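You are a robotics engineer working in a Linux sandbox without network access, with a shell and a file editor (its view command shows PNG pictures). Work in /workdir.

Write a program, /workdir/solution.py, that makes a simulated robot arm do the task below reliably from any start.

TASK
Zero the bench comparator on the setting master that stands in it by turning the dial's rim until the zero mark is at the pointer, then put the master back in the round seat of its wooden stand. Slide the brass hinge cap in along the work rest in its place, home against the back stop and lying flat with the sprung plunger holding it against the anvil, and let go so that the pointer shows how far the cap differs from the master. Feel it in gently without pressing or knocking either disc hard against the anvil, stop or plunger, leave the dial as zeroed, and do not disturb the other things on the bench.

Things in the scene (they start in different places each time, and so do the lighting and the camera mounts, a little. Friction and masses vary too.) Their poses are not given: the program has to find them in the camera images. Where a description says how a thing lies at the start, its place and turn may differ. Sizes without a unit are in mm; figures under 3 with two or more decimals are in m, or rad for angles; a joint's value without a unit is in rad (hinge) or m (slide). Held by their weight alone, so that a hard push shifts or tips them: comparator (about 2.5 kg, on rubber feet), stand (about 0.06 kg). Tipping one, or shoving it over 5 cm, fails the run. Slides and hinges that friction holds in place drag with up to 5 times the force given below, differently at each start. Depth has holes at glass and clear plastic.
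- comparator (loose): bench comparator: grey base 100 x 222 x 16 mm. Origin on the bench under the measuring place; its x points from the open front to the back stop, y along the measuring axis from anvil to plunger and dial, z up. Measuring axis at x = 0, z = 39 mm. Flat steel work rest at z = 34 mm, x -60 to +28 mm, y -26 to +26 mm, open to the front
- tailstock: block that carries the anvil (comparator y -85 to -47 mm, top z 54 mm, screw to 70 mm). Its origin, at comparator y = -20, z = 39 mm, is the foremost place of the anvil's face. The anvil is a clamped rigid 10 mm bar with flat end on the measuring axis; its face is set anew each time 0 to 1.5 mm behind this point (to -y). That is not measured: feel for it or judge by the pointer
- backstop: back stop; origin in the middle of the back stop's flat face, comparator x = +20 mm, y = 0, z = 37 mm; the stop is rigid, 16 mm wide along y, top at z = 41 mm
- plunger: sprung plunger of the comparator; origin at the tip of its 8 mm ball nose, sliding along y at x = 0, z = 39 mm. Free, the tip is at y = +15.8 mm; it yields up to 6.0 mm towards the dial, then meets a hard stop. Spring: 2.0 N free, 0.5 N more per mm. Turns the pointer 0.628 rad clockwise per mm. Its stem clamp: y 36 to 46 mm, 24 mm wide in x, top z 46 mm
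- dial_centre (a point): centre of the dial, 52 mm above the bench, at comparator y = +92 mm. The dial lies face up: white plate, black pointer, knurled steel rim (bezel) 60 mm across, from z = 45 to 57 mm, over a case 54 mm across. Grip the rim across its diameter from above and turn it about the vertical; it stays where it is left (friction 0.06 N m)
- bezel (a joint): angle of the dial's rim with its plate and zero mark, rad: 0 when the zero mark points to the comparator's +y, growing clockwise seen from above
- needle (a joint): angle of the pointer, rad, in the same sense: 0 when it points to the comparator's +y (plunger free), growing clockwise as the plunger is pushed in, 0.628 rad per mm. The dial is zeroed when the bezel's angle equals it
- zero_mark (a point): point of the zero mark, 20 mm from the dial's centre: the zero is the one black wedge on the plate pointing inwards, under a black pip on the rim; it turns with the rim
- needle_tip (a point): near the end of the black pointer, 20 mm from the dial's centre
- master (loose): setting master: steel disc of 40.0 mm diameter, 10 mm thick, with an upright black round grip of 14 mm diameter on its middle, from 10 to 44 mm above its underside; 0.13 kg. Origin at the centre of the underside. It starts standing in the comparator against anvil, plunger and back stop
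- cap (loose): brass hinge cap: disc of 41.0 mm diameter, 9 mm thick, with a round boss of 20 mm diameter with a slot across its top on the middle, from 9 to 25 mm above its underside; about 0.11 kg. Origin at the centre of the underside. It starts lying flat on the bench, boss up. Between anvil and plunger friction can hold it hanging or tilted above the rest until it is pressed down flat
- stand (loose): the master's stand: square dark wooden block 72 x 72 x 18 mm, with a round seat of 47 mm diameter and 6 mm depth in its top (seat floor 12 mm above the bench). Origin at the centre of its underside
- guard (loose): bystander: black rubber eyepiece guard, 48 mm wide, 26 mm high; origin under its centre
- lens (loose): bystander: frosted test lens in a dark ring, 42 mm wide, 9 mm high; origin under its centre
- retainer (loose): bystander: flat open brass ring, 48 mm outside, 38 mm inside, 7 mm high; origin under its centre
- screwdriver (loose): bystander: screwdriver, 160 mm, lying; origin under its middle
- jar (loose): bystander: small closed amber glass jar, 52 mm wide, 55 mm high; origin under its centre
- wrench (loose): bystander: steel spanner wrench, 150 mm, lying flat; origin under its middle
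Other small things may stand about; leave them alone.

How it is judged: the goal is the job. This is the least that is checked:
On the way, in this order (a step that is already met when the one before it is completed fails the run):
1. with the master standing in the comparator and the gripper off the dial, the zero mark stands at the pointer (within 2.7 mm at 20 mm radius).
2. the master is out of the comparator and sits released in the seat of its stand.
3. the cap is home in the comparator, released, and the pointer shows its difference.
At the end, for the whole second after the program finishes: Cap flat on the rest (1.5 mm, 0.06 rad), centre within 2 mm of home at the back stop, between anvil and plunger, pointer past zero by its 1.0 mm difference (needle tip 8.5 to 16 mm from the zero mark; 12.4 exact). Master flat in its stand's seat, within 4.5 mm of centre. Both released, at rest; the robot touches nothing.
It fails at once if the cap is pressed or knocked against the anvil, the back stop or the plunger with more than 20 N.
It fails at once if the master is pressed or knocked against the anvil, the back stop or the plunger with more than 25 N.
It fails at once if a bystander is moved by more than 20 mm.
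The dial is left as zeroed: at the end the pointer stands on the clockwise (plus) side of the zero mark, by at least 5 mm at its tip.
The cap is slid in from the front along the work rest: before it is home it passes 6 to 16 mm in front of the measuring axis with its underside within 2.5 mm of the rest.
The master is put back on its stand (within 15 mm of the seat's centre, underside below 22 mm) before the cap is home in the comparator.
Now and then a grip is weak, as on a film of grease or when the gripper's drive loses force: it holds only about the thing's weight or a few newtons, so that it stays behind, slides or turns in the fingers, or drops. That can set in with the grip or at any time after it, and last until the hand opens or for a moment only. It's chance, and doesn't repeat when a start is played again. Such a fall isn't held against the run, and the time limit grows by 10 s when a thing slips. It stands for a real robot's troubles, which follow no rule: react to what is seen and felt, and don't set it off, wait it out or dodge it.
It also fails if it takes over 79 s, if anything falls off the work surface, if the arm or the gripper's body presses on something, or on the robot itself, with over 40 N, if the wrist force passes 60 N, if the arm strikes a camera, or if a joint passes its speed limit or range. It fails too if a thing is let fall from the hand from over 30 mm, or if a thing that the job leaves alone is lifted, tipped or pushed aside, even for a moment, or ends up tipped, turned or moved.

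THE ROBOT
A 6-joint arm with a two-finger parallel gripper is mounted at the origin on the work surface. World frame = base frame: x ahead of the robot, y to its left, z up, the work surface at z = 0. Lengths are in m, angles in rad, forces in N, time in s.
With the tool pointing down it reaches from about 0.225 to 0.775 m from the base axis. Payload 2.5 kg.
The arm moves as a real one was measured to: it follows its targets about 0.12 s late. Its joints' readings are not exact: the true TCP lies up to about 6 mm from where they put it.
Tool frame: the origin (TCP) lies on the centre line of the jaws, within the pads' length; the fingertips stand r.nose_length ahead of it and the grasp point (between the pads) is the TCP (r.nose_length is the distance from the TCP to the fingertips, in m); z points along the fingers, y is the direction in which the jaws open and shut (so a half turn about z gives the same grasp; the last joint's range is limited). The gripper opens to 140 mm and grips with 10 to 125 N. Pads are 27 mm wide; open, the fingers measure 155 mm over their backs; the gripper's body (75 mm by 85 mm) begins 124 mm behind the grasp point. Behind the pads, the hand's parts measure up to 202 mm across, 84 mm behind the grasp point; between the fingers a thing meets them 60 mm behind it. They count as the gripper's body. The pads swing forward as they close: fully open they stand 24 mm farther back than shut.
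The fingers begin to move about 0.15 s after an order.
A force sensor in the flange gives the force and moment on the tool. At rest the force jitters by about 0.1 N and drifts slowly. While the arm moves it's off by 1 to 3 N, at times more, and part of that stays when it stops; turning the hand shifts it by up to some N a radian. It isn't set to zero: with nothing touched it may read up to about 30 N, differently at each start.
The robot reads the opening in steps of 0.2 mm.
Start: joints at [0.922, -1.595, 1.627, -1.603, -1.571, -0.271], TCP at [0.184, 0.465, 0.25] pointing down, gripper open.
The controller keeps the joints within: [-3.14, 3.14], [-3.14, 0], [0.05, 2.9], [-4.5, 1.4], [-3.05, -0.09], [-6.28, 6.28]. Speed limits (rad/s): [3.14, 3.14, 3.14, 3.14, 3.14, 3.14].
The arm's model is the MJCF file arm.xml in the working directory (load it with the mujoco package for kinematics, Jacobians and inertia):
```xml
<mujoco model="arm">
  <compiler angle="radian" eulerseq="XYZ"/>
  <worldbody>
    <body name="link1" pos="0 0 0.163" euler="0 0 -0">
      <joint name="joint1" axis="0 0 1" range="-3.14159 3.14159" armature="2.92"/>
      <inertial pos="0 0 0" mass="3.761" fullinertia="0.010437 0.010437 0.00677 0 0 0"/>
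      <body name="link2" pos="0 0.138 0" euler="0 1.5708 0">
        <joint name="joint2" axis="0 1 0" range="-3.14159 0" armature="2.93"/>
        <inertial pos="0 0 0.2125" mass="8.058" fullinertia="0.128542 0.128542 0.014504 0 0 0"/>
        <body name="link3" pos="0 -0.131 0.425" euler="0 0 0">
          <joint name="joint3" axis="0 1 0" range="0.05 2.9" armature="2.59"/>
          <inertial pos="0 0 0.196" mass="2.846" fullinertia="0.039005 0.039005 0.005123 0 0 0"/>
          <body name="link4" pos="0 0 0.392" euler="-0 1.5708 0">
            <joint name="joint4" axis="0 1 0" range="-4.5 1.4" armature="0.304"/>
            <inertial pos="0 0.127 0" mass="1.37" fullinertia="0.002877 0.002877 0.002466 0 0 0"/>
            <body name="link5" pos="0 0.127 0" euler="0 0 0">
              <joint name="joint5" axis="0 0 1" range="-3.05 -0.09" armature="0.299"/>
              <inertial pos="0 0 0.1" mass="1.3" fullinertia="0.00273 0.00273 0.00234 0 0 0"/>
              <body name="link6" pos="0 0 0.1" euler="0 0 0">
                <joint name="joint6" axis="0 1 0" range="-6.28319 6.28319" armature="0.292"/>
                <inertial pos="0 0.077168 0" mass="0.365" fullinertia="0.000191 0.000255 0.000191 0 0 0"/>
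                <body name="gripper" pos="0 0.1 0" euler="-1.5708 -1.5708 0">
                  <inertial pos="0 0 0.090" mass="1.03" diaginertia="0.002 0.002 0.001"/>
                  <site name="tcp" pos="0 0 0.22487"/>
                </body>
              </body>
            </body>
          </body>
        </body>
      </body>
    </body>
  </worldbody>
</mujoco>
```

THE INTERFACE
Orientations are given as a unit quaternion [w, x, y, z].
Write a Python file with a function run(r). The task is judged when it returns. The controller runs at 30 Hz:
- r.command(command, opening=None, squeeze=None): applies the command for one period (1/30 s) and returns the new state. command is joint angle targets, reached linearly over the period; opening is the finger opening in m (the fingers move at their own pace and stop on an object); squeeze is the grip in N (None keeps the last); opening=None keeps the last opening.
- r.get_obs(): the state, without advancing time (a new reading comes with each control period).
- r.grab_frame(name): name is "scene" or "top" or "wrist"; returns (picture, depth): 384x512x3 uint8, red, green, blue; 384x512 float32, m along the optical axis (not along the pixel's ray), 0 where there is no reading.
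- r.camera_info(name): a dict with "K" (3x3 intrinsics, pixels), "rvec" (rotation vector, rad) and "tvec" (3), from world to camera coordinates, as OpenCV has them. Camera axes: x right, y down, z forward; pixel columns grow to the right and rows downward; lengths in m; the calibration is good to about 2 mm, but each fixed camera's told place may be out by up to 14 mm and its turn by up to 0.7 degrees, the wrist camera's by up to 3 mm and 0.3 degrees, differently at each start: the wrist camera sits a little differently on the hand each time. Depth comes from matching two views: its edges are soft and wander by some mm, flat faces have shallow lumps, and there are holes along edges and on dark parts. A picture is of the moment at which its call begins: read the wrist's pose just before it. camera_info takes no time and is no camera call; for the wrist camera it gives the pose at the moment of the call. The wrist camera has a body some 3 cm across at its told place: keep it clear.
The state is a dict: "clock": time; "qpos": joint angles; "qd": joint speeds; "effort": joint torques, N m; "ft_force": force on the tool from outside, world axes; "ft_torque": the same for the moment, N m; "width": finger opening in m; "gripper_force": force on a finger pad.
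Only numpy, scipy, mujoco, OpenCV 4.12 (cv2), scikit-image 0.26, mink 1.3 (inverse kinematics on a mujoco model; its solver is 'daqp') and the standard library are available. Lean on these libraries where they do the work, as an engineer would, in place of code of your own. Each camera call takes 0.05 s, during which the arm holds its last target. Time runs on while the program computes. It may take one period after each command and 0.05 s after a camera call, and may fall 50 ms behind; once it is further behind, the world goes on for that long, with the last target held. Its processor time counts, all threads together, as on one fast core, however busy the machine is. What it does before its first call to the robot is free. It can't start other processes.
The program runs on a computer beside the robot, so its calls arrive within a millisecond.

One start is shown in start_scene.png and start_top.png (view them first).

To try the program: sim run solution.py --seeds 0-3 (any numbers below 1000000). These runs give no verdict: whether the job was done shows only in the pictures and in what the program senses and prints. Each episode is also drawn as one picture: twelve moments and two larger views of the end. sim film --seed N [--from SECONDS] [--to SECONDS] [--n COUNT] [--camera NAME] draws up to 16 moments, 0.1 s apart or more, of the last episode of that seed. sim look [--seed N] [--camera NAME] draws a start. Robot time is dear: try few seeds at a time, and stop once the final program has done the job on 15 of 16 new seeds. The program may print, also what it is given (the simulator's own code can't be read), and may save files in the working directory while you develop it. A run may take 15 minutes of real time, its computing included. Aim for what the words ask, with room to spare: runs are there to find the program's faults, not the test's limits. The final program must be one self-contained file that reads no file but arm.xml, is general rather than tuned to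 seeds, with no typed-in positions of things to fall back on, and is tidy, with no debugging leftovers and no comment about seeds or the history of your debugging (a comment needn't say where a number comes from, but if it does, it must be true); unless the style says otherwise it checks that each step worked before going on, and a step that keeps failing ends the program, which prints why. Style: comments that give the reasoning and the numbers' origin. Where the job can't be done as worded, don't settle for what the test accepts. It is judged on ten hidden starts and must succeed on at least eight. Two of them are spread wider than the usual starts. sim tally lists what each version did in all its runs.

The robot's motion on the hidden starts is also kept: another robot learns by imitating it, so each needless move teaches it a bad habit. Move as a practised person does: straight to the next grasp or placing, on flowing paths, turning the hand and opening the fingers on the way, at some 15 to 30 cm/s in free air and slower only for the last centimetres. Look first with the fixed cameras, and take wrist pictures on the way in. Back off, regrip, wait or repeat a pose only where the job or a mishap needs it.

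View /workdir/start_scene.png

View /workdir/start_top.png

```bash
cd /workdir; ls -la; sim --help; sim run --help; nproc; python -V
```

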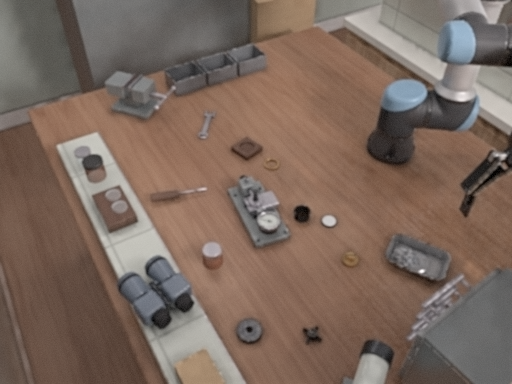

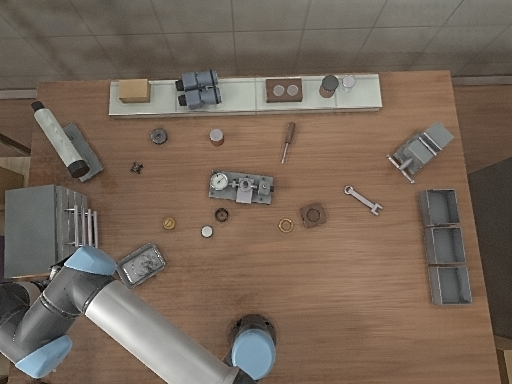

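```text
total 556
drwxr-xr-x  3 agent agent   4096 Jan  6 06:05 .
drwxr-xr-x 23 root  root    4096 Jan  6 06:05 ..
-rw-r--r--  1 agent agent   1910 Jan  1  1970 arm.xml
drwxr-xr-x  2 agent agent   4096 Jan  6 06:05 pics
-rw-r--r--  1 agent agent 269629 Jan  1  1970 start_scene.png
-rw-r--r--  1 agent agent 279794 Jan  1  1970 start_top.png
usage: sim [-h] {run,look,film,tally} ...

positional arguments:
  {run,look,film,tally}

options:
  -h, --help            show this help message and exit
usage: sim run [-h] [--seeds SEEDS] [--film] program

positional arguments:
  program

options:
  -h, --help     show this help message and exit
  --seeds SEEDS
  --film
4
Python 3.13.15
```

```bash
cd /workdir; sim look --help; sim film --help; mkdir -p data; cat > cap0.py <<'E'
import numpy as np, pickle, time,os
def run(r):
    d={'obs':r.get_obs()}
    for n in ['top','scene','wrist']:
        d[n]=(r.camera_info(n),)+tuple(r.grab_frame(n))
    print(d['obs']); print({n:d[n][0] for n in ['top','scene','wrist']}); print(r.nose_length, [a for a in dir(r) if a[0]!='_'])
    i=len([f for f in os.listdir('data') if f.startswith('s')])
    pickle.dump(d,open('data/s%d_%d.pkl'%(i,int(d['top'][1].sum())),'wb'))
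E
sim run cap0.py --seeds 0-1; ls data pics
```

```text
usage: sim look [-h] [--seed SEED] [--camera CAMERA]

options:
  -h, --help       show this help message and exit
  --seed SEED
  --camera CAMERA
usage: sim film [-h] [--seed SEED] [--from START] [--to STOP] [--n N]
                [--camera CAMERA]

options:
  -h, --help       show this help message and exit
  --seed SEED
  --from START
  --to STOP
  --n N
  --camera CAMERA
seed 0: ran (1.45 s)
  peaks (forces smoothed over 0.04 s; joint_speed as a share of its limit): {'wrist_N': 0.02, 'joint_speed': 0.0}
  printed:
    {'clock': 0.0, 'qpos': array([ 0.921696, -1.5945  ,  1.627212, -1.6035  , -1.5708  , -0.271308]), 'qd': array([ 0.00024674, -0.00046215, -0.00130941,  0.00028483, -0.00131267,
            0.00035504]), 'effort': array([ 6.81887647e-03, -2.25432039e+01, -2.37296935e+01, -2.66400630e+00,
           -1.56104179e-02,  3.40879027e-03]), 'ft_force': array([ 2.6743061 ,  4.34916219, -7.23439724]), 'ft_torque': array([ 0.10641072, -0.14519724, -0.04746795]), 'gripper_force': 0.0, 'width': 0.140096}
    {'top': {'K': array([[341.66898313,   0.        , 249.60696354],
           [  0.        , 341.66898313, 191.42772132],
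           [  0.        ,   0.        ,   1.        ]]), 'rvec': array([ 2.07576517, -2.14106841,  0.22694207]), 'tvec': array([0.01153173, 0.51167746, 1.09709581])}, 'scene': {'K': array([[490.03568467,   0.        , 255.12705807],
           [  0.        , 490.03568467, 185.22037222],
           [  0.        ,   0.        ,   1.        ]]), 'rvec': array([ 0.75723475,  2.62605504, -1.03610957]), 'tvec': array([ 0.39853915, -0.15649526,  1.57437885])}, 'wrist': {'K': array([[283.35835394,   0.        , 256.25099718],
           [  0.        , 283.35835394, 194.56492786],
           [  0.        ,   0.        ,   1.        ]]), 'rvec': array([-2.89272728,  0.55346664,  0.05479016]), 'tvec': array([0.0159663 , 0.46472481, 0.55996979])}}
    0.019 ['MotionError', 'camera_info', 'command', 'get_obs', 'grab_frame', 'nose_length']
seed 1: ran (1.45 s)
  peaks (forces smoothed over 0.04 s; joint_speed as a share of its limit): {'wrist_N': 0.02, 'joint_speed': 0.0}
  printed:
    {'clock': 0.0, 'qpos': array([ 0.921696, -1.5945  ,  1.6272  , -1.6035  , -1.5708  , -0.271296]), 'qd': array([-3.01681170e-04, -7.55457104e-05, -1.19244187e-03,  5.81889420e-04,
            2.13417829e-04,  1.04702549e-03]), 'effort': array([ 8.66627182e-03, -2.25543751e+01, -2.37254771e+01, -2.66274115e+00,
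           -6.19650234e-03,  7.93440363e-03]), 'ft_force': array([ 0.42916906, -4.71005142, -1.88070089]), 'ft_torque': array([-0.04385784,  0.0200083 , -0.05182199]), 'gripper_force': 0.0, 'width': 0.140096}
    {'top': {'K': array([[341.66898313,   0.        , 249.60696354],
           [  0.        , 341.66898313, 191.42772132],
           [  0.        ,   0.        ,   1.        ]]), 'rvec': array([ 2.05584018, -2.14160623,  0.22330335]), 'tvec': array([0.04080094, 0.49647403, 1.11294938])}, 'scene': {'K': array([[490.03568467,   0.        , 255.12705807],
           [  0.        , 490.03568467, 185.22037222],
           [  0.        ,   0.        ,   1.        ]]), 'rvec': array([ 0.78078698,  2.6193628 , -1.0385049 ]), 'tvec': array([ 0.4043377 , -0.18356862,  1.5344714 ])}, 'wrist': {'K': array([[283.35835394,   0.        , 256.25099718],
           [  0.        , 283.35835394, 194.56492786],
           [  0.        ,   0.        ,   1.        ]]), 'rvec': array([-2.89272728,  0.55346664,  0.05479016]), 'tvec': array([0.01596112, 0.46472416, 0.55997018])}}
    0.019 ['MotionError', 'camera_info', 'command', 'get_obs', 'grab_frame', 'nose_length']
2 run
data:
s0_59130926.pkl
s1_61744658.pkl

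pics:
```

```bash
cd /workdir; sed -i '/print/d' cap0.py; sim run cap0.py --seeds 2-11 >/dev/null; ls data; cat > v.py <<'E'
import numpy as np,pickle,cv2,glob,mujoco
fs=sorted(glob.glob('data/s*.pkl'),key=lambda f:int(f[6:].split('_')[0]))
D=[pickle.load(open(f,'rb')) for f in fs]
def ortho(c,z=0.02,res=0.001,x0=0.2,x1=0.85,y0=-0.45,y1=0.45):
    info,im,dp=c
    X,Y=np.meshgrid(np.arange(x1,x0,-res),np.arange(y1,y0,-res),indexing='ij')
    P=np.stack([X,Y,0*X+z],-1)@cv2.Rodrigues(info['rvec'])[0].T+info['tvec']
    u=P@info['K'].T; u=(u[...,:2]/u[...,2:]).astype(np.float32)
    return cv2.remap(im,u[...,0],u[...,1],cv2.INTER_CUBIC)
if __name__=='__main__':
    ims=[ortho(d['top'],res=0.0014) for d in D]
    cv2.imwrite('a.png',np.vstack([np.hstack(ims[i:i+3]) for i in range(0,12,3)])[...,::-1])
    d=D[0]
    m=mujoco.MjModel.from_xml_path('arm.xml');da=mujoco.MjData(m);da.qpos[:]=d['obs']['qpos'];mujoco.mj_forward(m,da)
    Rt=da.site_xmat[0].reshape(3,3);pt=da.site_xpos[0];print(Rt,pt)
    for n in['top','scene','wrist']:
        R=cv2.Rodrigues(d[n][0]['rvec'])[0];c=-R.T@d[n][0]['tvec'];print(n,c)
    print(Rt.T@(c-pt),Rt.T@R.T)
    row=[]
    for n in['top','scene','wrist']:
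        info,im,dp=d[n];R=cv2.Rodrigues(info['rvec'])[0]
        v,u=np.mgrid[:384,:512];P=(np.stack([u,v,0*u+1],-1)@np.linalg.inv(info['K']).T*dp[...,None]-info['tvec'])@R
        h=cv2.applyColorMap(np.clip((P[...,2]+0.02)/0.1*255,0,255).astype(np.uint8),cv2.COLORMAP_TURBO);h[dp==0]=0
        row.append(np.vstack([im[...,::-1],h]))
    cv2.imwrite('b.png',np.hstack(row))
E
python v.py
```

View /workdir/a.png

View /workdir/b.png

```text
s0_59130926.pkl
s10_62408671.pkl
s11_57884714.pkl
s1_61744658.pkl
s2_61381384.pkl
s3_60799899.pkl
s4_60678110.pkl
s5_59667039.pkl
s6_63085544.pkl
s7_58816357.pkl
s8_61858573.pkl
s9_59081864.pkl
[[ 3.68877119e-01  9.29478171e-01  4.11999971e-06]
 [ 9.29478171e-01 -3.68877119e-01 -6.50148124e-06]
 [-4.52321127e-06  6.22769747e-06 -1.00000000e+00]] [0.18443741 0.46474768 0.25019272]
top [0.23977359 0.01356028 1.1954632 ]
scene [0.99505496 0.76620946 0.98720694]
wrist [0.19407459 0.53238267 0.45683   ]
[ 0.06641925 -0.01599016 -0.20663768] [[-2.51881061e-04 -9.80191576e-01 -1.98051535e-01]
 [ 9.99999895e-01 -3.22499720e-04  3.24311928e-04]
 [-3.81759384e-04 -1.98051432e-01  9.80191555e-01]]
```

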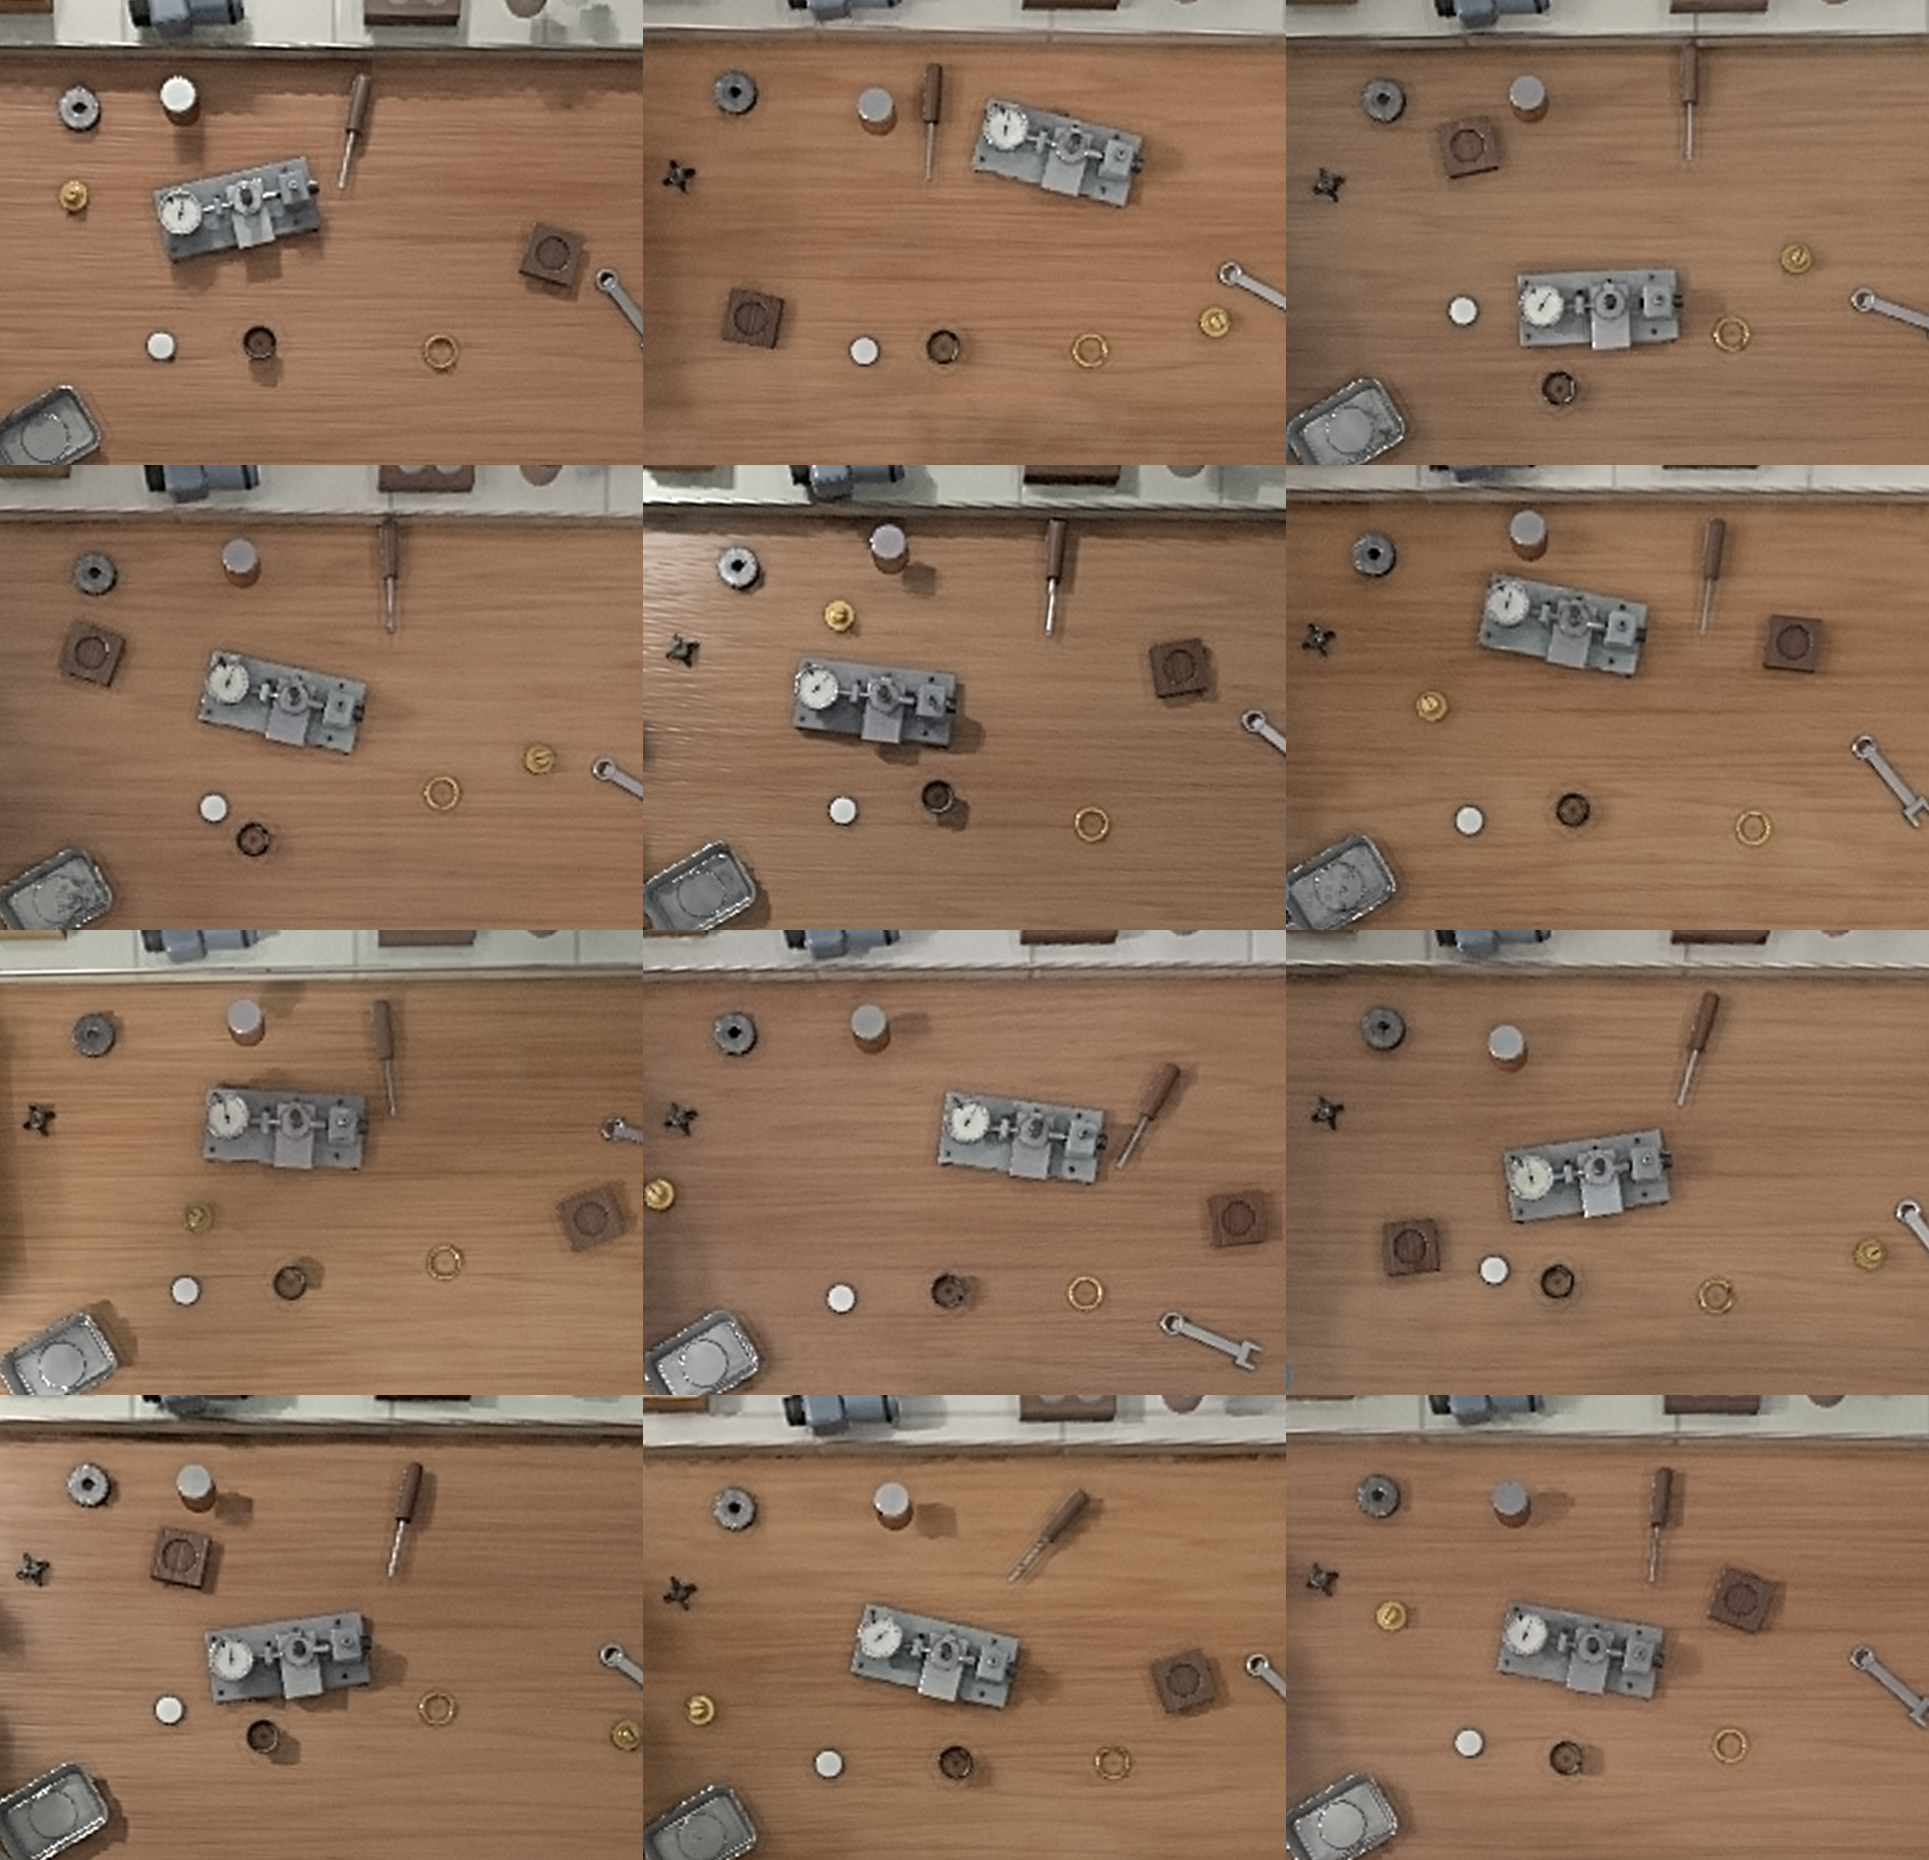

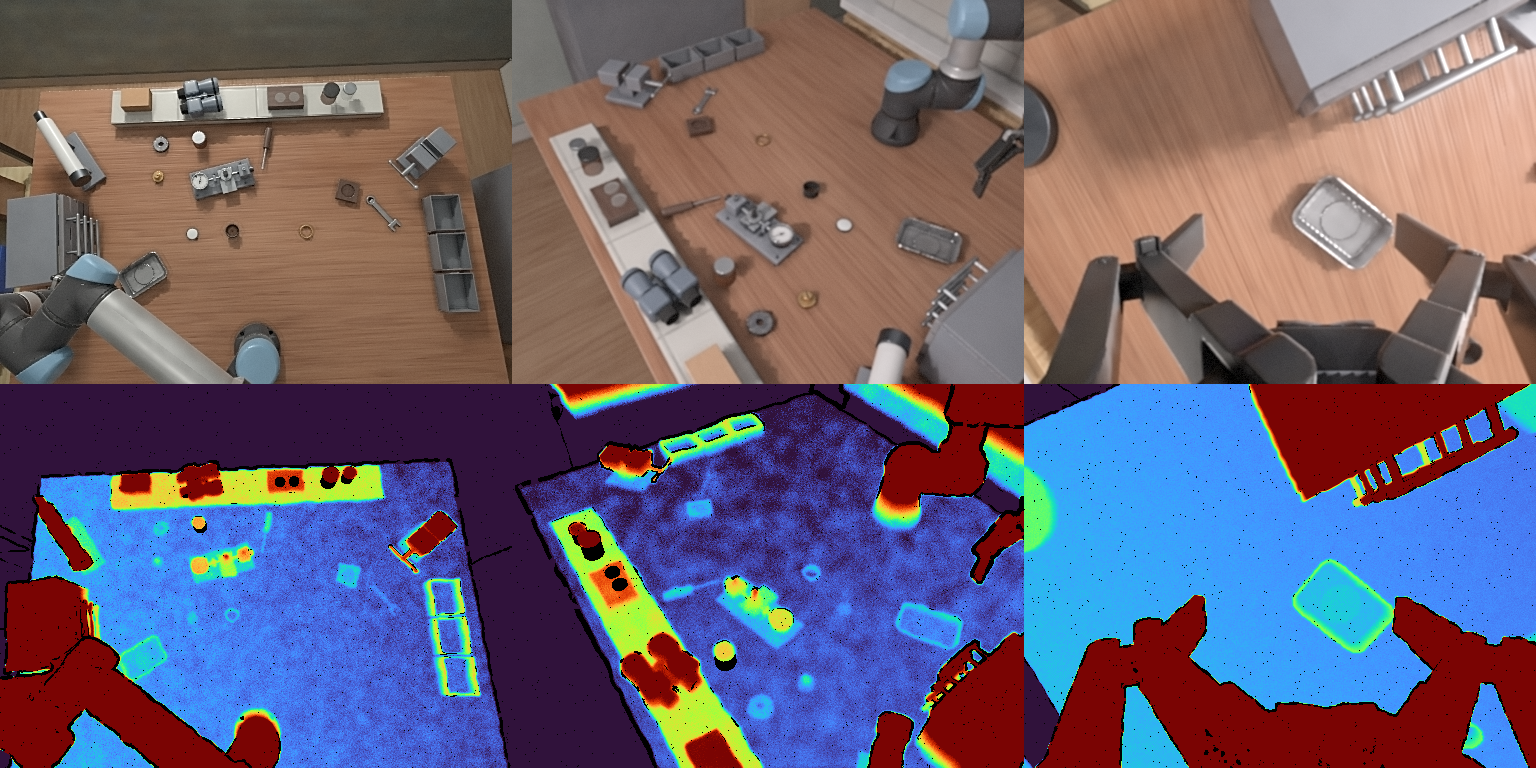

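```bash
cd /workdir; cat > v2.py <<'E'
from v import *
rows=[]
for d in D[:8]:
    info,im,dp=d['wrist']
    h=cv2.applyColorMap(np.clip((dp-0.12)/0.12*255,0,255).astype(np.uint8),cv2.COLORMAP_TURBO);h[dp==0]=0
    im=im[...,::-1]
    rows.append(cv2.resize(np.hstack([im[200:280,110:200],im[200:280,355:445],h[200:280,110:200],h[200:280,355:445]]),None,fx=2.7,fy=2.7,interpolation=cv2.INTER_CUBIC))
cv2.imwrite('a.png',np.hstack([np.vstack(rows[:4]),np.vstack(rows[4:])]))
E
python v2.py
```

View /workdir/a.png

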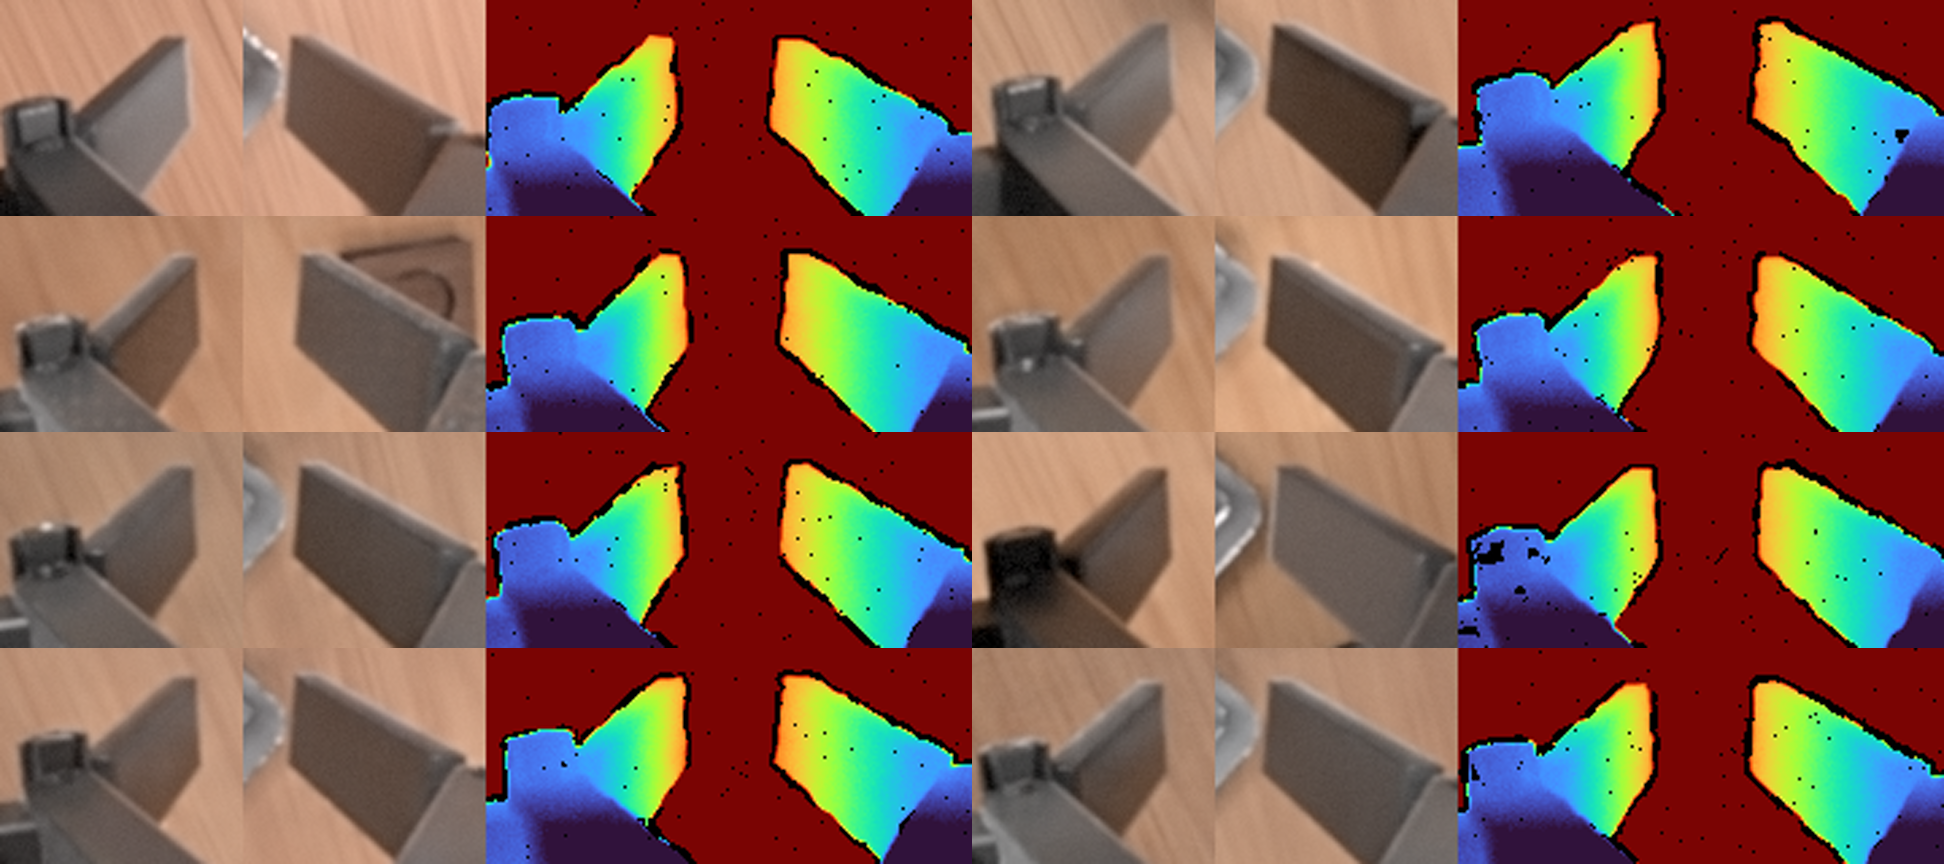

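```bash
cd /workdir; cat > v3.py <<'E'
from v import *
import sys
def maps(c,z=0.018,res=0.002):
    info,im,dp=c;R=cv2.Rodrigues(info['rvec'])[0]
    v,u=np.mgrid[:384,:512];P=(np.stack([u,v,0*u+1],-1)@np.linalg.inv(info['K']).T*dp[...,None]-info['tvec'])@R
    m=(dp>0)&(abs(P[...,2])<0.03)&(P[...,0]>0.15)&(P[...,0]<0.8)&(abs(P[...,1])<0.55)
    Q=P[m][::7];A=np.c_[Q[:,:2],np.ones(len(Q))];k=np.ones(len(Q),bool)
    for t in(.012,.007,.005,.005):
        c_=np.linalg.lstsq(A[k],Q[k,2],rcond=None)[0];k=abs(A@c_-Q[:,2])<t
    print(c_.round(4),np.std((A@c_-Q[:,2])[k]).round(4))
    h=(P[...,2]-P[...,0]*c_[0]-P[...,1]*c_[1]-c_[2]).astype(np.float32);h[dp==0]=0
    kw=dict(z=z,res=res,x0=0.15,x1=0.85,y0=-0.55,y1=0.55)
    return ortho((info,h,dp),**kw),ortho(c,**kw)
rows=[]
for i in (0,4,6,7,9):
    h,im=maps(D[i]['top'])
    f=im.astype(np.float32)+1
    y=(f[...,1]-f[...,2])/(f[...,0])-0.8*(f[...,0]-f[...,1])/f[...,0]
    cm=lambda a:cv2.applyColorMap(np.clip(a*255,0,255).astype(np.uint8),cv2.COLORMAP_TURBO)
    rows.append(np.hstack([im[...,::-1],cm((h+.005)/.06),cm((y+.2)/.7)]))
cv2.imwrite('a.png',np.vstack(rows))
E
python v3.py
```

View /workdir/a.png

```text
[-0.0038  0.0103 -0.0038] 0.0023
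[-0.0013  0.0005 -0.01  ] 0.0023
[ 0.0017 -0.0084  0.0008] 0.0023
[ 0.0078 -0.0006 -0.0054] 0.0022
[ 0.0013 -0.0008  0.0005] 0.0023
```

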